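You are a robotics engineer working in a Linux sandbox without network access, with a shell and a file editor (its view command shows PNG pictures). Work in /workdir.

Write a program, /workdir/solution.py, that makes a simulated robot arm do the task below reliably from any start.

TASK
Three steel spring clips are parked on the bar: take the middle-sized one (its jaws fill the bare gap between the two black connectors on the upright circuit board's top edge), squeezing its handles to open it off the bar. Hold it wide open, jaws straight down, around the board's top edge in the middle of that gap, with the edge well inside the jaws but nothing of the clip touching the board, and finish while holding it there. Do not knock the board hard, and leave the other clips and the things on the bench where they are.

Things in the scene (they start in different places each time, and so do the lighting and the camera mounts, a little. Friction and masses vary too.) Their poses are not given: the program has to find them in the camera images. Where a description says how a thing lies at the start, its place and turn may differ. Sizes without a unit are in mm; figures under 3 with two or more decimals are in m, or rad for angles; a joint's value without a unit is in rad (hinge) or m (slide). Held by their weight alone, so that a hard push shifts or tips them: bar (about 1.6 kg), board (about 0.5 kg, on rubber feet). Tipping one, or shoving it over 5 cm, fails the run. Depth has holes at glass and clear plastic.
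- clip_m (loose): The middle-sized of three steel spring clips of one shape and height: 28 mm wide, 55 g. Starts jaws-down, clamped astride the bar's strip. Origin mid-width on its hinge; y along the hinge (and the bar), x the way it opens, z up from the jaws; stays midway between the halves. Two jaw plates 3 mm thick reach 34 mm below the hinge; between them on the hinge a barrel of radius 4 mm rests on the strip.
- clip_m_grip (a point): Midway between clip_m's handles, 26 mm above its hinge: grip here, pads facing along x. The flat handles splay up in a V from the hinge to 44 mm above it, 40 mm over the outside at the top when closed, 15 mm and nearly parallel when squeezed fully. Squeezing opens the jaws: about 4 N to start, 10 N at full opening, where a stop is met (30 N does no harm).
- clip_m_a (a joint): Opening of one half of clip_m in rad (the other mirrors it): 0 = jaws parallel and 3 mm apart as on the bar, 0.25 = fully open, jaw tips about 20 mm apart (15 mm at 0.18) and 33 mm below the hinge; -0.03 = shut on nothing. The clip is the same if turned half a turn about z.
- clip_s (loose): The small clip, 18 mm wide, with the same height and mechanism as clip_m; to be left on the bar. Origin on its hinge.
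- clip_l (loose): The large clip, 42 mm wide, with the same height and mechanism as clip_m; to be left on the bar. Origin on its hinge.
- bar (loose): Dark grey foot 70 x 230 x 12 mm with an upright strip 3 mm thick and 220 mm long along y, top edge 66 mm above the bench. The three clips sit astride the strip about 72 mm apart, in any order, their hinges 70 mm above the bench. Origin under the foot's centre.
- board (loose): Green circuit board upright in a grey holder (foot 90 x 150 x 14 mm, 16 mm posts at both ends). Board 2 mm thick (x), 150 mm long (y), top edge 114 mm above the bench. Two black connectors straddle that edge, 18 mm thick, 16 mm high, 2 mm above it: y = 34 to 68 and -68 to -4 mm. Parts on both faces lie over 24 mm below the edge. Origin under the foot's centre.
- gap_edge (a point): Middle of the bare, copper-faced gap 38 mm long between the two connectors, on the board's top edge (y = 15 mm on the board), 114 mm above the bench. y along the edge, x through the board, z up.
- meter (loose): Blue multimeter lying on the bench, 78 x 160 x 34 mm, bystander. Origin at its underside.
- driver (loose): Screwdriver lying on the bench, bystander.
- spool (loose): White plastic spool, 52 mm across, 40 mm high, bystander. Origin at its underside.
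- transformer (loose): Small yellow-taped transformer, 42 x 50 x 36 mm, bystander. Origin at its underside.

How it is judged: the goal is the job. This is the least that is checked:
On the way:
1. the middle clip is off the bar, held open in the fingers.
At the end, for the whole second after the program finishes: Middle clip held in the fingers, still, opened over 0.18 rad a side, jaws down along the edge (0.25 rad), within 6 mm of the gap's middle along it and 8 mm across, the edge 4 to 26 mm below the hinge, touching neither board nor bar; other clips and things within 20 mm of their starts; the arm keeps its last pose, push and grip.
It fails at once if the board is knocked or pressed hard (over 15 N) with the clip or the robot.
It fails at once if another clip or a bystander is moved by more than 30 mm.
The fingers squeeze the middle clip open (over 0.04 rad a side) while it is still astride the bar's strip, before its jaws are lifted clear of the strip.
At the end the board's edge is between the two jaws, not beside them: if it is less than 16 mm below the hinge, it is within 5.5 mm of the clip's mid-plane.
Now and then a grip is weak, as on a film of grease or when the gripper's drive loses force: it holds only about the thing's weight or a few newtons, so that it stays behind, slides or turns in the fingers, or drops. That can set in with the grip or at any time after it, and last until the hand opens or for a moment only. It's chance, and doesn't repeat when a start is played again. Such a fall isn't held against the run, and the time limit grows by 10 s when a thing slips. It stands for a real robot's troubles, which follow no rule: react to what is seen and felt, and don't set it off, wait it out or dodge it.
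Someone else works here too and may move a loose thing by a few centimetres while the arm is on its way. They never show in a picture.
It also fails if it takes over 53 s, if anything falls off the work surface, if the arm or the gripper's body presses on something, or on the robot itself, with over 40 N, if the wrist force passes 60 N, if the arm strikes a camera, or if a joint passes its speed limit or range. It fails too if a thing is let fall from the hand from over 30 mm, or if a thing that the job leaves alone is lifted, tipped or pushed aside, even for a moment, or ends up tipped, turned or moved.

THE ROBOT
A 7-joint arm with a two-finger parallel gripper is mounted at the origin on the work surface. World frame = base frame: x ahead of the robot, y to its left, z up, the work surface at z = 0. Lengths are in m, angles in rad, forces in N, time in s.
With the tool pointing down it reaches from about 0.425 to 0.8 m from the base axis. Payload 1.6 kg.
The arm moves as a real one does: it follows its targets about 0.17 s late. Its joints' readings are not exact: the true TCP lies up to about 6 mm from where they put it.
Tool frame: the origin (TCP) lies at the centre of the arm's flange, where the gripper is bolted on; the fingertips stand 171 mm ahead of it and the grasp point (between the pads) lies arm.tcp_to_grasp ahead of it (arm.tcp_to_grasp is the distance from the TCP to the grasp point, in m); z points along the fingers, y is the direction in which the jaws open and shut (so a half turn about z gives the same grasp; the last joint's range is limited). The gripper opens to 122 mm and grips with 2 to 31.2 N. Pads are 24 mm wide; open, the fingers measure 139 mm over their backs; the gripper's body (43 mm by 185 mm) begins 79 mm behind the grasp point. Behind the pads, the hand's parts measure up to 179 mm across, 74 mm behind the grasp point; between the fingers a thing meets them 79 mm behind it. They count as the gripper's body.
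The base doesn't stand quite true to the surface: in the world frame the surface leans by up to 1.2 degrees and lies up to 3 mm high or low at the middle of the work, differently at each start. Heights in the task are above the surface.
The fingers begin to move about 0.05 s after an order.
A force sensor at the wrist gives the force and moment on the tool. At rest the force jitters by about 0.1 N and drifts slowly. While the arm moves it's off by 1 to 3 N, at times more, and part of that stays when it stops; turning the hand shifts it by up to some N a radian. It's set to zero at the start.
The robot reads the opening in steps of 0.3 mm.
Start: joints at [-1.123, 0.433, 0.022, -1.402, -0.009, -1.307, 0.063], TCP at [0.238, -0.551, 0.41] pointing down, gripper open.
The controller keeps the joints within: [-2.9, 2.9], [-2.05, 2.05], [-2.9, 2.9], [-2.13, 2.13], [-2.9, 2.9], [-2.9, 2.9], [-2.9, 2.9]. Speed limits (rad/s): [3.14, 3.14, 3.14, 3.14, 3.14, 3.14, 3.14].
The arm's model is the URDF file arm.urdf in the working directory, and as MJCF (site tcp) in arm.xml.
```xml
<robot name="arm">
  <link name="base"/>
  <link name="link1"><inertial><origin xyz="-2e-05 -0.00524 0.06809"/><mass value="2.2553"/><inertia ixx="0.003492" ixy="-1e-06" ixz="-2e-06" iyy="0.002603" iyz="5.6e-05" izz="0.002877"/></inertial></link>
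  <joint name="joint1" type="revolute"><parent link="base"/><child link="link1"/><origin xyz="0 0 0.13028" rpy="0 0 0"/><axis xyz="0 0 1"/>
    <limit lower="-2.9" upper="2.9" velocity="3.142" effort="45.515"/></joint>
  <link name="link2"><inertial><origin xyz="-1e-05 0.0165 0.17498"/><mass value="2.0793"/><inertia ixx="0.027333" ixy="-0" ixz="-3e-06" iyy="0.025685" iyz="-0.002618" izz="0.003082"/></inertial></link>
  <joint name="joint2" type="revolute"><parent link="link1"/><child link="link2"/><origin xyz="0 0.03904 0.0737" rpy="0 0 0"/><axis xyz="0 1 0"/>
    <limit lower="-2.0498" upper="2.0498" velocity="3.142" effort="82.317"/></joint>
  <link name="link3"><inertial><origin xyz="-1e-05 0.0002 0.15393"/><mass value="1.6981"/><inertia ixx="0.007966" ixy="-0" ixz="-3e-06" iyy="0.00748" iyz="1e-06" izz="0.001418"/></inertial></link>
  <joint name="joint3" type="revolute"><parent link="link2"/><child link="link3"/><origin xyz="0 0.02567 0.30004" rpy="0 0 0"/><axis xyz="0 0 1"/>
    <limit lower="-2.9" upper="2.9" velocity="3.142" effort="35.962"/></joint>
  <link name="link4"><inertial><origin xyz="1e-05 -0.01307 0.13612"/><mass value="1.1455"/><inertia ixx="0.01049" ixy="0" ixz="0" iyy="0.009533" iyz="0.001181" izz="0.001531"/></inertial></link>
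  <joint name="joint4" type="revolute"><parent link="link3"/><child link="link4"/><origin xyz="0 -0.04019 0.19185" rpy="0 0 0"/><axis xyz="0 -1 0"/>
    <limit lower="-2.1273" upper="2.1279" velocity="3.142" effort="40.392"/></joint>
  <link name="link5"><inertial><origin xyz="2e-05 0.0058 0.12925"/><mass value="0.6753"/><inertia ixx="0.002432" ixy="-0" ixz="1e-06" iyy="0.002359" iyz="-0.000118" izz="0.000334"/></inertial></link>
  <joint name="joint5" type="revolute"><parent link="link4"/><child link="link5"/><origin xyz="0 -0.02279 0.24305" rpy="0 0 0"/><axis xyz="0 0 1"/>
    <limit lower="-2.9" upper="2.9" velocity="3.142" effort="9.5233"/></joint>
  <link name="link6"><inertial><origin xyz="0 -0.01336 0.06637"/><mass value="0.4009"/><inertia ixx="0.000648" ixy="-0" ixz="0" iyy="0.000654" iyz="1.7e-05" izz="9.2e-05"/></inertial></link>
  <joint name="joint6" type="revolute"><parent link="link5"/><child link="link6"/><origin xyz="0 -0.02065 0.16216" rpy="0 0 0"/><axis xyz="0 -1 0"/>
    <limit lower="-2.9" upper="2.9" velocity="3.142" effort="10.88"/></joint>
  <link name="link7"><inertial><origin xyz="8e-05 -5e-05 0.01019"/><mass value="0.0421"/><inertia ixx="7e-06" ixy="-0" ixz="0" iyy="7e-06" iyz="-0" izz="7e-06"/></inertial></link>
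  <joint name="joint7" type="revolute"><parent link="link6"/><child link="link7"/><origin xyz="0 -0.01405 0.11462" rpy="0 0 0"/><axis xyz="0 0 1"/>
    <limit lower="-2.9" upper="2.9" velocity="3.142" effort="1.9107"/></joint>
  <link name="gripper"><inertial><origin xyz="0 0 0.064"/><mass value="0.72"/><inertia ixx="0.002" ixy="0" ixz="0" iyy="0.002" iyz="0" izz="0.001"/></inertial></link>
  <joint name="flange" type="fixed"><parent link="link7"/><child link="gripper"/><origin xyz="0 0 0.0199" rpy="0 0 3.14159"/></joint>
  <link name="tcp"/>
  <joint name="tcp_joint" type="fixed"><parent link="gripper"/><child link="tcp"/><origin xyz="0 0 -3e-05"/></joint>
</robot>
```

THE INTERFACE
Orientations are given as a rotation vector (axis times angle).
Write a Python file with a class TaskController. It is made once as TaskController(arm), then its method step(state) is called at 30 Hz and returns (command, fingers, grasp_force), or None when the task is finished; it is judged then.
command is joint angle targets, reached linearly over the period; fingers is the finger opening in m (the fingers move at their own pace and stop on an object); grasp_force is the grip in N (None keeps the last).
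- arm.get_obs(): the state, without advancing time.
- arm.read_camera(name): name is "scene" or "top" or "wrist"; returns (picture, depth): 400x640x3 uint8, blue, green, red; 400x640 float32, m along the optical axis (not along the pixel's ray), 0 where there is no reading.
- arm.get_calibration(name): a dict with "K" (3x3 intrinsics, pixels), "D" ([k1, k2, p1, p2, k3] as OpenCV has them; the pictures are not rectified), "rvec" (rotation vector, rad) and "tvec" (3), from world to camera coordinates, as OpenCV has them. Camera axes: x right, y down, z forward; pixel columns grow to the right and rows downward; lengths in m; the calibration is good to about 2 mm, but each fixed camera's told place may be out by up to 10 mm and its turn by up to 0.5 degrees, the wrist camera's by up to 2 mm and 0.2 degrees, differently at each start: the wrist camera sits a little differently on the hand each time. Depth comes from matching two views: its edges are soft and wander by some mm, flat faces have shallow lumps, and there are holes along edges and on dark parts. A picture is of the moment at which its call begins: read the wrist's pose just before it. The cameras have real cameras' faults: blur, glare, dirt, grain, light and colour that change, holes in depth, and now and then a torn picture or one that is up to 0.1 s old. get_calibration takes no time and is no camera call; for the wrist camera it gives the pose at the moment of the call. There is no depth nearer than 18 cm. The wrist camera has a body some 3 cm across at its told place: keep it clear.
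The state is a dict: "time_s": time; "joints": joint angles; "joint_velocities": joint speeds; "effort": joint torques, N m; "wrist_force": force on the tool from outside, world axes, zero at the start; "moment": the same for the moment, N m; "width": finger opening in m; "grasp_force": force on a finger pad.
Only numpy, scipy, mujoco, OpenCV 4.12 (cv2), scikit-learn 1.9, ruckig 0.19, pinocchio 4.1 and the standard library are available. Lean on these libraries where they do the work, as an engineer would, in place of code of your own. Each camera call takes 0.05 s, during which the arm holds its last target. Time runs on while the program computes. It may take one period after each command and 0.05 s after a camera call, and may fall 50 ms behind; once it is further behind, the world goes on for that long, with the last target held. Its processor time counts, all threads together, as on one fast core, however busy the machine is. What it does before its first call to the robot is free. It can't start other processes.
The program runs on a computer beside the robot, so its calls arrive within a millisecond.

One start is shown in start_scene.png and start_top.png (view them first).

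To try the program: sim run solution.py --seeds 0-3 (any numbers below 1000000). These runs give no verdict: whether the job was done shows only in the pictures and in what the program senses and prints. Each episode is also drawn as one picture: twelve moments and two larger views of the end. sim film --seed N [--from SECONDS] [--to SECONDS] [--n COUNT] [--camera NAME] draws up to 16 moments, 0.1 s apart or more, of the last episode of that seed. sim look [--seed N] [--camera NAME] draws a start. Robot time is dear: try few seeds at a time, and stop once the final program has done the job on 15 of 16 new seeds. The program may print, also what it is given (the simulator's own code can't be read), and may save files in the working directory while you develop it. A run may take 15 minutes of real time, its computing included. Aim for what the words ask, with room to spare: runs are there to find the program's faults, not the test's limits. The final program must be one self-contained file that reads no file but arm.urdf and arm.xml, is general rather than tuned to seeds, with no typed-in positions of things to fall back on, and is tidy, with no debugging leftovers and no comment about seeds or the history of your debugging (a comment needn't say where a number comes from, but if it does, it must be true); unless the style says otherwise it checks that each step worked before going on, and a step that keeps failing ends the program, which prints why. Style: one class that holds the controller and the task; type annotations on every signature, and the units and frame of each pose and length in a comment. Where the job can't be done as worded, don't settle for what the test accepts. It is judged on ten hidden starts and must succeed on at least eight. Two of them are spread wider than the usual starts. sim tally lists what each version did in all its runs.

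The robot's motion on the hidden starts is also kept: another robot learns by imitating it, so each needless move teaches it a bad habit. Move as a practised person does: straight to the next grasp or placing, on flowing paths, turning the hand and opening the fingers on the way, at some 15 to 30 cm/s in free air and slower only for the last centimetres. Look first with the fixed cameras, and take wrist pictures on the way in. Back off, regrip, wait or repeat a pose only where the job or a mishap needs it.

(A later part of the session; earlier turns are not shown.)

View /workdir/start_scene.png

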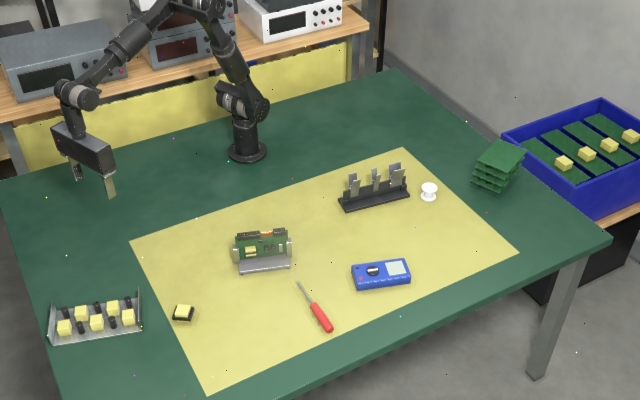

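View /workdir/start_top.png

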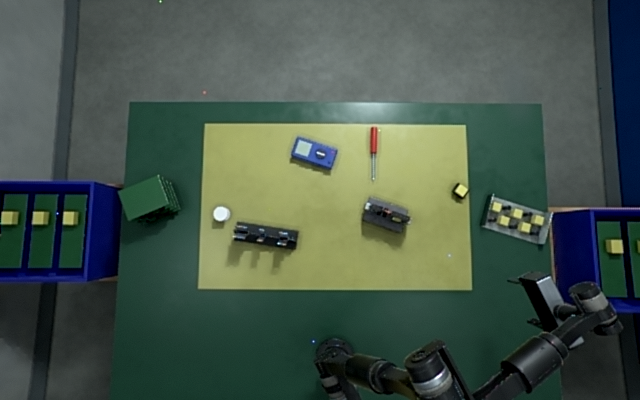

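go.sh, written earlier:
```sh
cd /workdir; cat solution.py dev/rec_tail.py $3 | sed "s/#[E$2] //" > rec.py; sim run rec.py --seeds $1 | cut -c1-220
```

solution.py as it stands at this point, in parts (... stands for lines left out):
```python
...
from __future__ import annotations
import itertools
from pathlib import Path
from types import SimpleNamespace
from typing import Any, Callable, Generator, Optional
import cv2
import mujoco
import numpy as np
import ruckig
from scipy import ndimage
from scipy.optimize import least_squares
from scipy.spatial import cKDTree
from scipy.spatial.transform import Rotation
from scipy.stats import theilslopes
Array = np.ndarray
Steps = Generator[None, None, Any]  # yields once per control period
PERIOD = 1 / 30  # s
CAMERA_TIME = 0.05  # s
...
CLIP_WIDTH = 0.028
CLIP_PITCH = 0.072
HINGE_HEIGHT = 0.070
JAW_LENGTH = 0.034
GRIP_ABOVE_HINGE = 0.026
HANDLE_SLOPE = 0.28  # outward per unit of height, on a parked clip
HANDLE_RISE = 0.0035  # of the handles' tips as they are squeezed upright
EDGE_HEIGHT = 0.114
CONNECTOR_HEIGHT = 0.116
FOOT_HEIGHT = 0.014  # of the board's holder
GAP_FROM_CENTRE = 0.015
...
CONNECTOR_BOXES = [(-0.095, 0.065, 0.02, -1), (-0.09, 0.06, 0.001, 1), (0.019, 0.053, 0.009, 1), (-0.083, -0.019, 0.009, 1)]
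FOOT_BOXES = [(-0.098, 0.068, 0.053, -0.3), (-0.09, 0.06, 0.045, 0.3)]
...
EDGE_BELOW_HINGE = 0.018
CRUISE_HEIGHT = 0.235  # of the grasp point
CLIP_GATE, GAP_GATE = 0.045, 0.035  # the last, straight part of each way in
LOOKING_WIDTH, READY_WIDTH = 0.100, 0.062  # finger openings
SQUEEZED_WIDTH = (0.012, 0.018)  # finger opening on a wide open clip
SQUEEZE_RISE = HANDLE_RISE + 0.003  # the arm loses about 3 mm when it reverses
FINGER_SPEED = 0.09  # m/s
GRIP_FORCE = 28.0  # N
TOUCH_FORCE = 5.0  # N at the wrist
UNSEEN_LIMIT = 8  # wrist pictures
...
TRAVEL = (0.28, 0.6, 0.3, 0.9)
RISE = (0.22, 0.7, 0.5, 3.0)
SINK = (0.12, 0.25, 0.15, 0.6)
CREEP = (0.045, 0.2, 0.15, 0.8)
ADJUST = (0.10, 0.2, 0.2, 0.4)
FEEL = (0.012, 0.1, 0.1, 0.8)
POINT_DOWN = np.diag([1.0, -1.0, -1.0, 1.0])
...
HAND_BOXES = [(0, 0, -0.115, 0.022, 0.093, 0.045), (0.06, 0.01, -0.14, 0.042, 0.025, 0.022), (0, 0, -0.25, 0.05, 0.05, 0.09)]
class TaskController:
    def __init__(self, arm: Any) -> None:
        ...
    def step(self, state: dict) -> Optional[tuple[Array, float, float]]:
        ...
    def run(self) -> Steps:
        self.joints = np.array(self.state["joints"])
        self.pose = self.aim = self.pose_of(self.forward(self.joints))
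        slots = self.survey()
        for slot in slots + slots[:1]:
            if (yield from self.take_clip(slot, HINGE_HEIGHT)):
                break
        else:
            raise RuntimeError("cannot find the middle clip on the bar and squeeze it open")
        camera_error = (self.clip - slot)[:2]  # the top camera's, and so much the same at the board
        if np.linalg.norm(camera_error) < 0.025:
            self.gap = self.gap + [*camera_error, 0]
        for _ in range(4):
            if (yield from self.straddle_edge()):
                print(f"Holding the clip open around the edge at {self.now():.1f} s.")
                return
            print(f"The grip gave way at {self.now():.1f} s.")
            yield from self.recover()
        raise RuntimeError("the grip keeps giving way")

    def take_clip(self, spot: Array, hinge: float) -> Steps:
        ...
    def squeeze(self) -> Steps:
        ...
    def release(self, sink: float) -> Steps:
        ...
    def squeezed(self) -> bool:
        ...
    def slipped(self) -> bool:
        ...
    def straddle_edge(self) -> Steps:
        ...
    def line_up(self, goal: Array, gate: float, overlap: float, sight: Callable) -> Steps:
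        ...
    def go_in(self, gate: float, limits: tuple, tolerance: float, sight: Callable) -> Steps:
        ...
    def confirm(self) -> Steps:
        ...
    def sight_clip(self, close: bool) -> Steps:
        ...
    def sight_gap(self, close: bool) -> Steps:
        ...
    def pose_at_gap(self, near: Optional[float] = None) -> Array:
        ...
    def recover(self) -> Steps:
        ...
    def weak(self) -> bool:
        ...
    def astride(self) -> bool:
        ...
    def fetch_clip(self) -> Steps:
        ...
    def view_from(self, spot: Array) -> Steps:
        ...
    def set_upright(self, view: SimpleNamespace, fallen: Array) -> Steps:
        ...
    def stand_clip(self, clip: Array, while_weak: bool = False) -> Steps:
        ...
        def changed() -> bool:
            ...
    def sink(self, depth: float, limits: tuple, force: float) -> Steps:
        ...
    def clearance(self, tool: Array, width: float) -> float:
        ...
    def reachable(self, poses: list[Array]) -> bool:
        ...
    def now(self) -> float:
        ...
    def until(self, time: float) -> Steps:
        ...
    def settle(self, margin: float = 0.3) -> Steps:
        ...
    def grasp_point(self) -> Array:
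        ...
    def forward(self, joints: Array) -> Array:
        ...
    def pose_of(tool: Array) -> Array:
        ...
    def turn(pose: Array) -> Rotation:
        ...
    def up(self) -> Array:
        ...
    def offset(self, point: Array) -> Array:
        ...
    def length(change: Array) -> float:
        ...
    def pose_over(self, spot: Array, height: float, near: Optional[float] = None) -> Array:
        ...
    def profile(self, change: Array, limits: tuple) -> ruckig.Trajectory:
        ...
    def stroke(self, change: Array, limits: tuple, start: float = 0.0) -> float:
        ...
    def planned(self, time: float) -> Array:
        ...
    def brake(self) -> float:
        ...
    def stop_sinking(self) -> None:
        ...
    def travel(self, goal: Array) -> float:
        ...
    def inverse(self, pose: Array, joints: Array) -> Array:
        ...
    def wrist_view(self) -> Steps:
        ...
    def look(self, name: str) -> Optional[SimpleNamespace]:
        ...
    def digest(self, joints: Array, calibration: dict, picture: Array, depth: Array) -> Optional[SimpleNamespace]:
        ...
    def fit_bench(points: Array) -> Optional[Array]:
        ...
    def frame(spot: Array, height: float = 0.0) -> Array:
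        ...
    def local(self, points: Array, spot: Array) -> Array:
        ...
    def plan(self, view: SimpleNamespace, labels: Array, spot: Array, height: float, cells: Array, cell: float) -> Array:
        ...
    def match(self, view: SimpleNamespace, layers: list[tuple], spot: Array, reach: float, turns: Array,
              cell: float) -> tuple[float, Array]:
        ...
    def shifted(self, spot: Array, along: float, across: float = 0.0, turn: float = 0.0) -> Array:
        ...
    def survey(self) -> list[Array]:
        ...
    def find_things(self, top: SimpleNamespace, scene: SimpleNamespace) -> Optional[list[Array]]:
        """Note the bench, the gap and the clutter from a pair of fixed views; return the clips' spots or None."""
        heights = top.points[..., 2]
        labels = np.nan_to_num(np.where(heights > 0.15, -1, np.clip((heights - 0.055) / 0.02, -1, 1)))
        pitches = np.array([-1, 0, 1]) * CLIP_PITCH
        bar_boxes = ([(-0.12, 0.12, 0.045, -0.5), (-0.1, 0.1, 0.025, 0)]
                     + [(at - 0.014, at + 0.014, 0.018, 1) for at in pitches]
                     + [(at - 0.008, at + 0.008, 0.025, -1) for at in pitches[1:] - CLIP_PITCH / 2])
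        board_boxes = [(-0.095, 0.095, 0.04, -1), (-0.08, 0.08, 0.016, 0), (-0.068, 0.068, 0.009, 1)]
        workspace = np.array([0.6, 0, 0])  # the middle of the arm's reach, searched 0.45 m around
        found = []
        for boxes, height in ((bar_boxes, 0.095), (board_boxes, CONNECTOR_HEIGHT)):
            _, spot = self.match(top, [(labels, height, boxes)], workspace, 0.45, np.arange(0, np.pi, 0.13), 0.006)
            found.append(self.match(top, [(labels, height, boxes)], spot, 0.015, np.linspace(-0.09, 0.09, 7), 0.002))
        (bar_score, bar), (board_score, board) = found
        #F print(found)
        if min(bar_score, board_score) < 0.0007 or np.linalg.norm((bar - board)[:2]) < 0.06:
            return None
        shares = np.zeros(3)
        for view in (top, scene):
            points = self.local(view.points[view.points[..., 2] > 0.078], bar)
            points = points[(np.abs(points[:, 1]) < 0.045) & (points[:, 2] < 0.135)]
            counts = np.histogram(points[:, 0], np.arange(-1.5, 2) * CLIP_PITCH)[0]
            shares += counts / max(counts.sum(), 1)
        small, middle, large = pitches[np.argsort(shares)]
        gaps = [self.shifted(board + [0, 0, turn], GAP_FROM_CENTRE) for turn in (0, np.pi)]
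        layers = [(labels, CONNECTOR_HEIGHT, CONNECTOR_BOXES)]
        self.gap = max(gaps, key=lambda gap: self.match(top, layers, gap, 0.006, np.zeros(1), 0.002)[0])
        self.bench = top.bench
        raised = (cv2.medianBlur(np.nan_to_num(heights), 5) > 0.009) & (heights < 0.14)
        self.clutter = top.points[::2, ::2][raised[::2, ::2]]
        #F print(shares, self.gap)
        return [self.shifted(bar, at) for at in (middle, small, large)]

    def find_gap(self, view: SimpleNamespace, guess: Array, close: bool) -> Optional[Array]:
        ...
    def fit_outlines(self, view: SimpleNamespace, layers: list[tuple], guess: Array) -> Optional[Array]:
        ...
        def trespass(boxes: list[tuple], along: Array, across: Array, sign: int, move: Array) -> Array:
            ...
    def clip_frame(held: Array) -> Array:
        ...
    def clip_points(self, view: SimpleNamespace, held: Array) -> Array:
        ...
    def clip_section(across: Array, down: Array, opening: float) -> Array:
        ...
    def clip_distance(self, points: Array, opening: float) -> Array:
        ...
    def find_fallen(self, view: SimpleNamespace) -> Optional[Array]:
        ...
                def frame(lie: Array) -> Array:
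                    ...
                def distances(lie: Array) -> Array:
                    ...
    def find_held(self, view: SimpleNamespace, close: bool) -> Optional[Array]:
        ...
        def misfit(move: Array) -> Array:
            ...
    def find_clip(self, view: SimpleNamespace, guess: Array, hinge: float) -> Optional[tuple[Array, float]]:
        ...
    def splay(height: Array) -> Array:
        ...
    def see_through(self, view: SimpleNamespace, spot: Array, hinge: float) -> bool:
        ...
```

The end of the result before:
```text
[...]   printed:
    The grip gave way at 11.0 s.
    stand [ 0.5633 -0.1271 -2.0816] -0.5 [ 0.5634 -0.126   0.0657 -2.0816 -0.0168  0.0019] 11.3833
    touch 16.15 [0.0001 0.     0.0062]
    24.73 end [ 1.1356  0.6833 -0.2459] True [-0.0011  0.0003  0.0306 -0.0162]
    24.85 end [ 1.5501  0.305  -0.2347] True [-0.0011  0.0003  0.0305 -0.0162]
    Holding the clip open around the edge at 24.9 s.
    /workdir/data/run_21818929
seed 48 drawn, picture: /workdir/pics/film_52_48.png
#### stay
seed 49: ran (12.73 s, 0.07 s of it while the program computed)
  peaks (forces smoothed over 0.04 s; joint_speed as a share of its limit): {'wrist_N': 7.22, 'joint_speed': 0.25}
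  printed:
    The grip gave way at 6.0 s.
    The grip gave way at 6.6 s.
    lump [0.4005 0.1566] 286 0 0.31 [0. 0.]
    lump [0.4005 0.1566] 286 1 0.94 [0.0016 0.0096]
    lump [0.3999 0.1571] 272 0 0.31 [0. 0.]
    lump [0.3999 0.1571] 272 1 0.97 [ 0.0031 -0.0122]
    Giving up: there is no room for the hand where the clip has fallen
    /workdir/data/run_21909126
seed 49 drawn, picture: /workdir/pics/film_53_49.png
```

```bash
cd /workdir; python3 - <<'E'
s=open('solution.py').read()
s=s.replace("min(bar_score, board_score) < 0.0007","min(bar_score, board_score) < 0.00045")
s=s.replace('''        camera_error = (self.clip - slot)[:2]  # the top camera's, and so much the same at the board
        if np.linalg.norm(camera_error) < 0.025:
            self.gap = self.gap + [*camera_error, 0]''','''        camera_error = (self.clip - slot)[:2]  # the top camera's, part of which holds at the board too
        if np.linalg.norm(camera_error) < 0.03:
            self.gap = self.gap + [*camera_error / 2, 0]''')
open('solution.py','w').write(s)
E
cat > dev/f.py <<'E'
_B2=TaskController
class TaskController(_B2):
    _t=None; _done=False
    def step(s,st):
        on=s._t is not None and not s._done
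        if on: st=dict(st,width=.0153 if s.forward(st['joints'])[2,3]<s._z+.03 else 0.)
        r=super().step(st)
        if r is None: return None
        if s._t is None and st['grasp_force']>25: s._t=st['time_s']; s._z=s.grasp_point()[2]; on=True
        if on and r[1]>.05: s._done=True
        return (r[0],.06,r[2]) if on and not s._done else r
E
bash dev/go.sh 50 "" dev/f.py; grep -v '^ *#[DEF] ' solution.py
```

```text
seed 50: ran (18.12 s, 0.05 s of it while the program computed)
  peaks (forces smoothed over 0.04 s; joint_speed as a share of its limit): {'wrist_N': 6.62, 'joint_speed': 0.2}
  printed:
    The grip gave way at 7.1 s.
    16.65 end [ 0.9408  0.1655 -0.5632] True [-0.0017  0.002   0.0281 -0.0273]
    16.77 end [ 0.5885  0.2509 -0.3861] True [-0.0017  0.0018  0.0282 -0.0273]
    Holding the clip open around the edge at 16.8 s.
    /workdir/data/run_22110554
seed 50 drawn, picture: /workdir/pics/film_54_50.png
1 run
"""Take the middle spring clip off the bar and hold it open around the board's top edge.

Units are m, rad, s and N. Frames:
  world   the robot's base frame.
  bench   z along the work surface's normal, z = 0 on it, x and y as near to the world's as can be.
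  tool    origin at the grasp point, z along the fingers, y the way they open.
  clip    origin mid-width on the hinge, x along the hinge, z towards the jaw tips; when the clip
          sits square in the fingers its axes are the tool's.
A `spot` is (x, y, yaw) in the bench frame, yaw being the heading of the thing's long side.
A `pose` is (x, y, z, yaw, lean x, lean y) of the tool in the world: pointing down, its x axis
heading `yaw`, then turned by the rotation vector (lean x, lean y, 0).
"""
from __future__ import annotations

import itertools
from pathlib import Path
from types import SimpleNamespace
from typing import Any, Callable, Generator, Optional

import cv2
import mujoco
import numpy as np
import ruckig
from scipy import ndimage
from scipy.optimize import least_squares
from scipy.spatial import cKDTree
from scipy.spatial.transform import Rotation
from scipy.stats import theilslopes

Array = np.ndarray
Steps = Generator[None, None, Any]  # yields once per control period

PERIOD = 1 / 30  # s
CAMERA_TIME = 0.05  # s

# The things, in m; heights are above the bench.
CLIP_WIDTH = 0.028
CLIP_PITCH = 0.072
HINGE_HEIGHT = 0.070
JAW_LENGTH = 0.034
GRIP_ABOVE_HINGE = 0.026
HANDLE_SLOPE = 0.28  # outward per unit of height, on a parked clip
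HANDLE_RISE = 0.0035  # of the handles' tips as they are squeezed upright
EDGE_HEIGHT = 0.114
CONNECTOR_HEIGHT = 0.116
FOOT_HEIGHT = 0.014  # of the board's holder
GAP_FROM_CENTRE = 0.015
# Outlines about the gap's middle, as (from, to, half width, weight): a margin, then what is solid.
CONNECTOR_BOXES = [(-0.095, 0.065, 0.02, -1), (-0.09, 0.06, 0.001, 1), (0.019, 0.053, 0.009, 1), (-0.083, -0.019, 0.009, 1)]
FOOT_BOXES = [(-0.098, 0.068, 0.053, -0.3), (-0.09, 0.06, 0.045, 0.3)]

# The plan, in m.
EDGE_BELOW_HINGE = 0.018
CRUISE_HEIGHT = 0.235  # of the grasp point
CLIP_GATE, GAP_GATE = 0.045, 0.035  # the last, straight part of each way in
LOOKING_WIDTH, READY_WIDTH = 0.100, 0.062  # finger openings
SQUEEZED_WIDTH = (0.012, 0.018)  # finger opening on a wide open clip
SQUEEZE_RISE = HANDLE_RISE + 0.003  # the arm loses about 3 mm when it reverses
FINGER_SPEED = 0.09  # m/s
GRIP_FORCE = 28.0  # N
TOUCH_FORCE = 5.0  # N at the wrist
UNSEEN_LIMIT = 8  # wrist pictures

# Limits of a stroke: speed, acceleration, deceleration, jerk (m, s). Braking is gentle because
# the base joint rattles in its play after a sharp stop.
TRAVEL = (0.28, 0.6, 0.3, 0.9)
RISE = (0.22, 0.7, 0.5, 3.0)
SINK = (0.12, 0.25, 0.15, 0.6)
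CREEP = (0.045, 0.2, 0.15, 0.8)
ADJUST = (0.10, 0.2, 0.2, 0.4)
FEEL = (0.012, 0.1, 0.1, 0.8)

POINT_DOWN = np.diag([1.0, -1.0, -1.0, 1.0])
# The gripper's body, the camera and the wrist in the tool frame, as centre and half sizes, m.
HAND_BOXES = [(0, 0, -0.115, 0.022, 0.093, 0.045), (0.06, 0.01, -0.14, 0.042, 0.025, 0.022), (0, 0, -0.25, 0.05, 0.05, 0.09)]


class TaskController:
    def __init__(self, arm: Any) -> None:
        cv2.setNumThreads(1)
        folder = Path(__file__).parent if Path(__file__).with_name("arm.xml").exists() else Path()
        self.model = mujoco.MjModel.from_xml_path(str(folder / "arm.xml"))
        self.data = mujoco.MjData(self.model)
        self.arm = arm
        self.tcp_to_grasp = float(arm.tcp_to_grasp)  # m
        self.state: dict = {}
        self.joints = np.zeros(7)  # commanded, rad
        self.pose = np.zeros(6)  # commanded pose
        self.aim = np.zeros(6)  # the pose at which all strokes under way will end
        self.strokes: list[tuple[float, ruckig.Trajectory, Array]] = []  # start (s), 0 to 1, change of pose
        self.lead = 0.0  # s by which the next command runs ahead
        self.fingers = LOOKING_WIDTH  # commanded opening, m
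        self.bench = np.eye(4)  # bench to world
        self.clutter = np.zeros((0, 3))  # bench points on the things
        self.clip = np.zeros(3)  # spot where the middle clip is parked
        self.hinge = HINGE_HEIGHT  # height of its hinge there, m
        self.gap = np.zeros(3)  # spot of the gap's middle, yaw towards the short connector
        self.held = np.zeros(4)  # the clip in the tool frame: its origin's x, y, z and its turn about y
        self.unseen = 0  # wrist pictures running that did not show the held clip
        self.task = self.run()

    def step(self, state: dict) -> Optional[tuple[Array, float, float]]:
        self.state = state
        try:
            next(self.task)
        except StopIteration:
            return None
        except RuntimeError as reason:
            print(f"Giving up: {reason}")
            return None
        self.pose = self.planned(self.now() + PERIOD + self.lead)
        self.joints, self.lead = self.inverse(self.pose, self.joints), 0.0
        return self.joints.copy(), self.fingers, GRIP_FORCE

    # ---------------------------------------------------------------- task

    def run(self) -> Steps:
        self.joints = np.array(self.state["joints"])
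        self.pose = self.aim = self.pose_of(self.forward(self.joints))
        slots = self.survey()
        for slot in slots + slots[:1]:
            if (yield from self.take_clip(slot, HINGE_HEIGHT)):
                break
        else:
            raise RuntimeError("cannot find the middle clip on the bar and squeeze it open")
        camera_error = (self.clip - slot)[:2]  # the top camera's, part of which holds at the board too
        if np.linalg.norm(camera_error) < 0.03:
            self.gap = self.gap + [*camera_error / 2, 0]
        for _ in range(4):
            if (yield from self.straddle_edge()):
                print(f"Holding the clip open around the edge at {self.now():.1f} s.")
                return
            print(f"The grip gave way at {self.now():.1f} s.")
            yield from self.recover()
        raise RuntimeError("the grip keeps giving way")

    def take_clip(self, spot: Array, hinge: float) -> Steps:
        """Come down over the upright clip near a spot, its hinge at that height, and squeeze it open.

        True if it is then wide open in the fingers.
        """
        self.clip, self.hinge, self.fingers = spot, hinge, LOOKING_WIDTH
        for _ in range(3):
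            goal = self.pose_over(self.clip, hinge + GRIP_ABOVE_HINGE)
            if not (yield from self.line_up(goal, CLIP_GATE, 0.6, self.sight_clip)):
                return False
            self.fingers = READY_WIDTH
            if (yield from self.go_in(CLIP_GATE, SINK, 0.007, self.sight_clip)):
                return (yield from self.squeeze())
        return False

    def squeeze(self) -> Steps:
        """Close on the handles, rising with their tips, and regrip if need be; True once the clip is wide open."""
        for _ in range(3):
            self.stroke(SQUEEZE_RISE * self.up(), RISE)
            deadline = self.now() + 1.4
            while self.now() < deadline:
                self.fingers = max(self.fingers - FINGER_SPEED * PERIOD, 0.0)
                yield
                if self.squeezed() and self.state["grasp_force"] > GRIP_FORCE / 2:
                    self.fingers, self.held = 0.0, np.array([0, 0, GRIP_ABOVE_HINGE + HANDLE_RISE, 0])
                    return True
            empty = self.state["width"] < SQUEEZED_WIDTH[0]
            yield from self.release(SQUEEZE_RISE)
            if empty:
                break
        return False

    def release(self, sink: float) -> Steps:
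        """Let go of the clip gently, sinking by `sink` as its handles spread."""
        self.stroke(-sink * self.up(), RISE)
        self.fingers = self.state["width"]
        while self.fingers < READY_WIDTH:
            self.fingers += FINGER_SPEED * PERIOD
            yield
        yield from self.until(self.now() + 0.2)

    def squeezed(self) -> bool:
        """Whether the finger opening is that of a wide open clip."""
        return SQUEEZED_WIDTH[0] < self.state["width"] < SQUEEZED_WIDTH[1]

    def slipped(self) -> bool:
        """Whether the fingers should hold the clip wide open and do not, or it has turned out of sight."""
        return self.fingers == 0 and (not self.squeezed() or self.unseen > UNSEEN_LIMIT)

    def straddle_edge(self) -> Steps:
        """Carry the open clip to the gap and lower it around the edge; False if the grip gives way."""
        for _ in range(5):
            if (yield from self.line_up(self.pose_at_gap(), GAP_GATE, 0.0, self.sight_gap)):
                if (yield from self.go_in(GAP_GATE, CREEP, 0.0035, self.sight_gap)) and (yield from self.confirm()):
                    return True
            elif not self.slipped():  # the clip may be hiding the board: look past it
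                view = yield from self.view_from(self.shifted(self.aim[[0, 1, 3]], -0.06))
                spot = self.find_gap(view, self.gap, False) if view else None
                self.gap = self.gap if spot is None else spot
            if self.slipped():
                return False
        raise RuntimeError("cannot get the clip around the board's edge")

    def line_up(self, goal: Array, gate: float, overlap: float, sight: Callable) -> Steps:
        """Head for `gate` above a goal pose, correcting it by wrist pictures on the way in.

        True once pictures agree on the goal and the sideways strokes end within `overlap` seconds.
        """
        arrival = level_end = self.travel(goal + gate * self.up())
        sightings: list[Array] = []
        while self.now() < min(level_end + 1.5, arrival + 6.0) and not self.slipped():
            if self.now() < arrival - 1.2:
                yield
                continue
            found = yield from sight(False)
            if found is None:
                continue
            sightings = [old for old in sightings[-3:] if np.linalg.norm((old - found)[:3]) < 0.002] + [found]
            if len(sightings) < 2:
                continue
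            change = np.mean(sightings, axis=0) + gate * self.up() - self.aim
            if self.length(change) > 0.001:
                end = self.stroke(change, ADJUST)
                if self.length(change) > 0.003:
                    level_end = max(level_end, end)
            if self.now() > level_end - overlap:
                return True
        return False

    def go_in(self, gate: float, limits: tuple, tolerance: float, sight: Callable) -> Steps:
        """Go straight down by `gate`; stop and return False on a touch or if off the goal by `tolerance`.

        The parked clip gets too near for depth on the way down; the gap must stay in sight.
        """
        rest, doubts = np.array(self.state["wrist_force"]), 0
        end = self.stroke(-gate * self.up(), limits) + 0.1
        while self.now() < end:
            found = yield from sight(True)
            moved = 0.0 if found is None else np.linalg.norm(self.offset(found[:3]) * [1, 1, 0.7])
            doubts = doubts + 1 if moved > tolerance or (found is None and self.fingers == 0) else 0
            astray = self.offset(self.grasp_point())
            touched = np.linalg.norm(self.state["wrist_force"] - rest) > TOUCH_FORCE
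            if (touched or doubts > 2 or moved > 2.5 * tolerance or self.slipped()
                    or np.hypot(*astray[:2]) > tolerance + max(astray[2] - 0.02, 0)):
                self.stop_sinking()
                return False
        return True

    def confirm(self) -> Steps:
        """Whether the hand comes to rest with the clip seen, twice running, in its place around the edge."""
        deadline, good = self.now() + 1.5, 0
        while good < 2 and self.now() < deadline and not self.slipped():
            found = yield from self.sight_gap(True)
            still = np.abs(self.state["joint_velocities"]).max() < 0.02
            placed = found is not None and np.linalg.norm(found[:3] - self.grasp_point()) < 0.003
            good = good + 1 if still and placed else 0
        return good == 2 and not self.slipped()

    def sight_clip(self, close: bool) -> Steps:
        """Take a wrist picture; return the pose that grips the parked clip, or None if it is not seen."""
        view = yield from self.wrist_view()
        found = self.find_clip(view, self.clip, self.hinge) if view else None
        if found is None:
            return None
        self.clip, self.bench = found[0], view.bench
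        return self.pose_over(self.clip, self.hinge + GRIP_ABOVE_HINGE, self.aim[3])

    def sight_gap(self, close: bool) -> Steps:
        """Take a wrist picture; return the pose that puts the held clip in the gap, or None."""
        view = yield from self.wrist_view()
        if view is None:
            return None
        held = self.find_held(view, close)
        spot = self.find_gap(view, self.gap, close)
        self.unseen = self.unseen + 1 if held is None and not close else 0
        if held is None or spot is None:
            return None
        self.held, self.gap, self.bench = held, spot, view.bench
        return self.pose_at_gap(self.aim[3])

    def pose_at_gap(self, near: Optional[float] = None) -> Array:
        """The pose that puts the clip, as it sits in the fingers, around the edge in the gap's middle."""
        pose = self.pose_over(self.gap, EDGE_HEIGHT, near)
        excess = self.held[3] - np.clip(self.held[3], -0.12, 0.12)  # lean the hand against a large turn in the pads
        pose[4:] -= self.turn(pose).apply([0, excess, 0])[:2]
        edge = (self.clip_frame(self.held) @ [0, 0, EDGE_BELOW_HINGE, 1])[:3]  # tool frame
        pose[:3] -= self.turn(pose).apply(edge)
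        return pose

    # ---------------------------------------------------------------- mishaps

    def recover(self) -> Steps:
        """Get the clip wide open in the fingers again after the grip gave way."""
        yield from self.until(self.brake() + 0.25)
        turned, self.unseen = self.unseen > UNSEEN_LIMIT, 0
        if self.squeezed() and turned:
            spot = yield from self.stand_clip(self.clip_frame(self.held))
            yield from self.release(HANDLE_RISE)
            if spot is not None and (yield from self.take_clip(spot, JAW_LENGTH)):
                return
        elif self.weak() and not self.astride():
            yield from self.stand_clip(self.clip_frame(self.held * [1, 1, 1, 0] - [0, 0, HANDLE_RISE, 0]), True)
< truncated lines 309-712 >
...)):
            _, spot = self.match(top, [(labels, height, boxes)], workspace, 0.45, np.arange(0, np.pi, 0.13), 0.006)
            found.append(self.match(top, [(labels, height, boxes)], spot, 0.015, np.linspace(-0.09, 0.09, 7), 0.002))
        (bar_score, bar), (board_score, board) = found
        if min(bar_score, board_score) < 0.00045 or np.linalg.norm((bar - board)[:2]) < 0.06:
            return None
        shares = np.zeros(3)
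        for view in (top, scene):
            points = self.local(view.points[view.points[..., 2] > 0.078], bar)
            points = points[(np.abs(points[:, 1]) < 0.045) & (points[:, 2] < 0.135)]
            counts = np.histogram(points[:, 0], np.arange(-1.5, 2) * CLIP_PITCH)[0]
            shares += counts / max(counts.sum(), 1)
        small, middle, large = pitches[np.argsort(shares)]
        gaps = [self.shifted(board + [0, 0, turn], GAP_FROM_CENTRE) for turn in (0, np.pi)]
        layers = [(labels, CONNECTOR_HEIGHT, CONNECTOR_BOXES)]
        self.gap = max(gaps, key=lambda gap: self.match(top, layers, gap, 0.006, np.zeros(1), 0.002)[0])
        self.bench = top.bench
        raised = (cv2.medianBlur(np.nan_to_num(heights), 5) > 0.009) & (heights < 0.14)
        self.clutter = top.points[::2, ::2][raised[::2, ::2]]
        return [self.shifted(bar, at) for at in (middle, small, large)]

    def find_gap(self, view: SimpleNamespace, guess: Array, close: bool) -> Optional[Array]:
        """The spot of the gap's middle in a wrist view, from the connectors' tops and the holder's foot."""
        heights, clip = view.points[..., 2], np.abs(self.clip_points(view, self.held))
        tops = (np.abs(heights - CONNECTOR_HEIGHT) < 0.003).astype(np.float32) - (heights < CONNECTOR_HEIGHT - 0.006)
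        tops[(clip[..., 0] < 0.017) & (clip[..., 1] < 0.016) & (clip[..., 2] < 0.04)] = 0
        foot = (np.abs(heights - FOOT_HEIGHT) < 0.004).astype(np.float32) - (heights < 0.005)
        layers = [(tops, CONNECTOR_HEIGHT, CONNECTOR_BOXES), (foot, FOOT_HEIGHT, FOOT_BOXES)]
        spot = self.fit_outlines(view, layers, guess)
        if spot is None:
            turns = np.array([-0.16, 0, 0.16])
            _, spot = self.match(view, layers, guess, 0.07, turns if close else np.r_[turns, turns + np.pi], 0.005)
            spot = self.fit_outlines(view, layers, spot)
        return spot

    def fit_outlines(self, view: SimpleNamespace, layers: list[tuple], guess: Array) -> Optional[Array]:
        """Refine a spot so that the layers' boxes of positive weight part the +1 labels from the -1 ones.

        None unless enough of each layer is seen and they do so cleanly.
        """
        cell, cells = 0.001, np.array([102, 56])

        def trespass(boxes: list[tuple], along: Array, across: Array, sign: int, move: Array) -> Array:
            x = along - move[0] + move[2] * across
            y = np.abs(across - move[1] - move[2] * along)
            return sign * np.min([np.maximum(np.maximum(start - x, x - end), y - half)
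                                  for start, end, half, _ in boxes], axis=0)

        samples = []
        for labels, height, boxes in layers:
            plan = self.plan(view, labels, guess, height, cells, cell)
            for sign in (1, -1):  # depth may miss a box as thin as the bare edge, so -1 is allowed there
                solid = [box for box in boxes if box[3] > 0 and (sign > 0 or box[2] > 0.002)]
                along, across = (np.argwhere(sign * plan > 0.7)[:, ::-1] - cells).T * cell
                near = np.abs(trespass(solid, along, across, sign, np.zeros(3))) < 0.009
                samples.append((solid, along[near], across[near], sign))
        seen = np.array([len(sample[1]) for sample in samples[::2]])
        if seen.min() * cell ** 2 < 0.00015:
            return None
        move = least_squares(lambda move: np.maximum(np.concatenate([trespass(*s, move) for s in samples]) + 0.0005, 0),
                             np.zeros(3), x_scale=[0.001, 0.001, 0.02], loss="soft_l1", f_scale=0.001, max_nfev=12,
                             xtol=1e-3, ftol=1e-2).x
        wrong = np.reshape([np.sum(trespass(*sample, move) > 0.0015) for sample in samples], (-1, 2)).sum(axis=1)
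        return self.shifted(guess, *move) if np.all(wrong < 0.04 * seen) else None

    @staticmethod
    def clip_frame(held: Array) -> Array:
        """The 4x4 transform from the clip frame to the tool frame for a clip that sits so in the fingers."""
        frame = np.eye(4)
        frame[:3, :3], frame[:3, 3] = Rotation.from_euler("y", held[3]).as_matrix(), held[:3]
        return frame

    def clip_points(self, view: SimpleNamespace, held: Array) -> Array:
        """A wrist view's points in the frame of a clip that sits so in the fingers."""
        return cv2.transform(view.points, (np.linalg.inv(view.tool @ self.clip_frame(held)) @ view.bench)[:3])

    @staticmethod
    def clip_section(across: Array, down: Array, opening: float) -> Array:
        """Signed distance, in the clip frame's y and z, from the clip's cross-section, each half open by `opening` rad."""
        side = np.abs(across)
        distance = np.hypot(side, down) - 0.004  # the barrel
        for angle, middle, start, end in ((opening, 0.003, 0.0, 0.034), (opening - 0.273, 0.006, -0.046, 0.0)):
            out = side * np.cos(angle) - down * np.sin(angle) - middle  # the jaw, then the handle
            along = side * np.sin(angle) + down * np.cos(angle)
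            distance = np.minimum(distance, np.maximum(np.abs(out) - 0.0015, np.maximum(start - along, along - end)))
        return distance

    def clip_distance(self, points: Array, opening: float) -> Array:
        """Signed distance from clip-frame points to the middle clip's surface, each half open by `opening` rad."""
        return np.maximum(self.clip_section(points[:, 1], points[:, 2], opening), np.abs(points[:, 0]) - CLIP_WIDTH / 2)

    def find_fallen(self, view: SimpleNamespace) -> Optional[Array]:
        """The clip-to-bench transform of the clip lying on the bench in a wrist view, or None."""
        points = view.points[view.points[..., 2] > 0.017]
        if not len(points):
            return None
        cells = ((points[:, :2] - points[:, :2].min(axis=0)) / 0.003).astype(int)
        counts = np.zeros(cells.max(axis=0) + 1, int)
        np.add.at(counts, tuple(cells.T), 1)
        lumps, number = ndimage.label(ndimage.binary_dilation(counts > 2))
        lumps = lumps[tuple(cells.T)]
        # The two ways it comes to rest, jaws along +x: on one end, and on a handle and a jaw tip.
        on_end = np.array([[0, 0, 1, 0], [0, -1, 0, 0], [1, 0, 0, CLIP_WIDTH / 2], [0, 0, 0, 1]])
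        cos, sin = np.cos(0.22), np.sin(0.22)
        on_side = np.array([[0, sin, cos, 0], [1, 0, 0, 0], [0, cos, -sin, 0.011], [0, 0, 0, 1]])
        best = (0.8, None)
        for lump in (points[lumps == label] for label in range(1, number + 1)):
            if len(lump) < 150 or not 0.024 < np.percentile(lump[:, 2], 97) < 0.06:
                continue
            centre = lump[:, :2].mean(axis=0)
            if not 0.015 < np.percentile(np.linalg.norm(lump[:, :2] - centre, axis=1), 97) < 0.055:
                continue
            lump = lump[::len(lump) // 300 + 1]
            for rest, propped in ((on_end, 0), (on_side, 1)):  # on its side it may also lie on a thing's foot
                def frame(lie: Array) -> Array:
                    return self.frame(lie[:3]) @ self.clip_frame(propped * np.r_[0, 0, lie[3:]]) @ rest

                def distances(lie: Array) -> Array:
                    clip = frame(lie)
                    return self.clip_distance((lump - clip[:3, 3]) @ clip[:3, :3], -0.03)

                starts = [np.r_[self.shifted(np.array([*centre, yaw]), ahead), 0, 0]
                          for yaw in np.arange(0, 2 * np.pi, 0.2) for ahead in (0.01, 0.024)]
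                start = min(starts, key=lambda lie: np.abs(distances(lie)).mean())
                lie = start + least_squares(lambda move: distances(start + move), np.zeros(5), loss="soft_l1", f_scale=0.001,
                                            x_scale=[0.001, 0.001, 0.03, 0.001, 0.03], max_nfev=25).x
                share = np.mean(np.abs(distances(lie)) < 0.002)
                if share > best[0] and -0.003 < lie[3] < 0.016 and abs(lie[4]) < 0.27:
                    best = (share, frame(lie))
        return best[1]

    def find_held(self, view: SimpleNamespace, close: bool) -> Optional[Array]:
        """How the wide open clip sits in the fingers (as `self.held`), or None if it is not seen there.

        `close` to the board the jaws are among the connectors, and only a slide is looked for.
        """
        held = self.held.copy()
        points = self.clip_points(view, held)[view.points[..., 2] > CONNECTOR_HEIGHT + 0.003]
        points = points[(np.abs(points[:, 0]) < 0.035) & (np.abs(points[:, 1]) < 0.018) & (points[:, 2] < 0.065)]
        if len(points) < 60:
            return None
        # The jaws' ends that face the camera give the place along the hinge and the turn in the pads.
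        layers = [points[np.abs(points[:, 2] - down) < 0.001] for down in np.arange(0.011, 0.06, 0.002)]
        front = np.array([np.percentile(layer, [50, 85], axis=0)[[0, 1], [2, 0]] for layer in layers if len(layer) > 7])
        if not close:
            if len(front) < 7:
                return None
            slope, start = theilslopes(front[:, 1], front[:, 0], method="joint")[:2]
            change = np.array([start - CLIP_WIDTH / 2, 0, 0, np.arctan(slope)])
            points = (points - change[:3]) @ self.clip_frame(change)[:3, :3]
            held = np.r_[(self.clip_frame(held) @ [*change[:3], 1])[:3], held[3] + change[3]]
        # The cross-section gives the rest; points on the end faces lie inside it, all others on it.
        on_end = points[:, 0] > CLIP_WIDTH / 2 - 0.0015

        def misfit(move: Array) -> Array:
            distance = self.clip_section(points[:, 1] - move[0], points[:, 2] - move[1], 0.26)
            return np.where(on_end, np.maximum(distance + 0.0005, 0), distance)

        starts = [np.array([across, down]) for across in (-0.002, 0, 0.002) for down in np.arange(-0.004, 0.03, 0.002)]
        move = min(starts, key=lambda move: np.minimum(np.abs(misfit(move)), 0.002).sum())
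        move = move + least_squares(lambda step: misfit(move + step), np.zeros(2), x_scale=0.001, loss="cauchy",
                                    f_scale=0.0005, max_nfev=10, xtol=1e-3, ftol=1e-3).x
        share = np.mean(np.abs(misfit(move)) < 0.0012)
        return np.r_[(self.clip_frame(held) @ [0, *move, 1])[:3], held[3]] if share > 0.7 else None

    def find_clip(self, view: SimpleNamespace, guess: Array, hinge: float) -> Optional[tuple[Array, float]]:
        """The spot and hinge height of the middle clip, upright, in a wrist view, searched for near those guessed."""
        heights = view.points[..., 2] - hinge
        handles = view.points[(heights > 0.012) & (heights < 0.039)] - [0, 0, hinge]
        points = self.local(handles, guess)
        points = points[(np.abs(points[:, 0]) < 0.22) & (np.abs(points[:, 1]) < 0.11)]
        if len(points) < 150:
            return None
        # Each point of a handle's inner face votes for the two lines the strip could lie on.
        few, best = points[::len(points) // 1500 + 1], (0.0, 0.0, 0.0)
        for turn in np.arange(-0.3, 0.3, 0.02):
            across = few[:, 1] * np.cos(turn) - few[:, 0] * np.sin(turn)
            left, right = (np.convolve(np.histogram(across + side * self.splay(few[:, 2]), 120, (-0.09, 0.09))[0],
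                                       np.ones(3), "same") for side in (-1, 1))
            best = max(best, ((left * right).max(), turn, ((left * right).argmax() - 59.5) * 0.0015))
        line = self.shifted(guess + [0, 0, best[1]], 0, best[2])
        for tolerance in (0.004, 0.003, 0.002):
            points = self.local(handles, line)
            error = np.abs(points[:, 1]) - self.splay(points[:, 2])
            kept = (np.abs(error) < tolerance) & (np.abs(points[:, 0]) < 0.22)
            along, error, sides = points[kept, 0], error[kept], np.sign(points[kept, 1])
            if min(np.sum(sides > 0), np.sum(sides < 0)) < 50:
                return None
            across, turn, wider = np.linalg.lstsq(np.c_[sides, sides * along, np.ones(len(sides))], error, rcond=None)[0]
            line = self.shifted(line, 0, across, turn)
        # Along that line the points fall into one run per clip.
        counts, edges = np.histogram(along, 440, (-0.22, 0.22))
        counts = ndimage.uniform_filter1d(counts.astype(float), 3)
        runs = ndimage.label(ndimage.binary_closing(counts > np.percentile(counts[counts > 0], 85) / 4, np.ones(5)))[0]
        clips = []
        for (run,) in ndimage.find_objects(runs):
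            low, high = np.percentile(along[(along > edges[run.start] - 0.001) & (along < edges[run.stop] + 0.001)], [4, 96])
            clips.append(((low + high) / 2, (high - low) / 0.92 + 0.001))
        # A run of the right width could be the large clip half hidden, unless both its ends are seen.
        large_seen = any(width > CLIP_WIDTH + 0.008 for _, width in clips)
        middle = [centre for centre, width in clips if abs(width - CLIP_WIDTH) < 0.004 and (large_seen or all(
            self.see_through(view, self.shifted(line, centre + side * (width / 2 + 0.004)), hinge) for side in (-1, 1)))]
        if len(middle) != 1:
            return None
        # Both handles must be there from bottom to top, and little else around them.
        points = self.local(handles, self.shifted(line, middle[0]))
        points = points[(np.abs(points[:, 0]) < CLIP_WIDTH / 2) & (np.abs(points[:, 1]) < 0.025)]
        on_handle = np.abs(np.abs(points[:, 1]) - self.splay(points[:, 2]) - wider) < 0.002
        cover = np.histogram2d(points[on_handle, 1], points[on_handle, 2], (2, 3), [(-0.025, 0.025), (0.012, 0.039)])[0]
        if np.sum(cover > 15) < 5 or on_handle.mean() < 0.7:
            return None
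        return self.shifted(line, middle[0]), hinge - wider / HANDLE_SLOPE

    @staticmethod
    def splay(height: Array) -> Array:
        """Distance from a parked clip's mid-plane to its handle's inner face, at a height over the hinge."""
        return 0.0047 + HANDLE_SLOPE * height

    def see_through(self, view: SimpleNamespace, spot: Array, hinge: float) -> bool:
        """Whether the camera sees past the place where the handles of a clip with that hinge height would be."""
        heights = np.tile(np.linspace(0.020, 0.043, 12), 2)
        across = np.repeat([-1, 1], 12) * (self.splay(heights) + 0.002)
        pixels = np.c_[np.zeros(24), across, heights, np.ones(24)] @ (view.projection @ self.frame(spot, hinge)).T
        depths = ndimage.map_coordinates(view.depth, (pixels[:, 1::-1] / pixels[:, 2:]).T, order=0, cval=np.nan)
        return np.sum(depths > pixels[:, 2] + 0.008) >= 3
```

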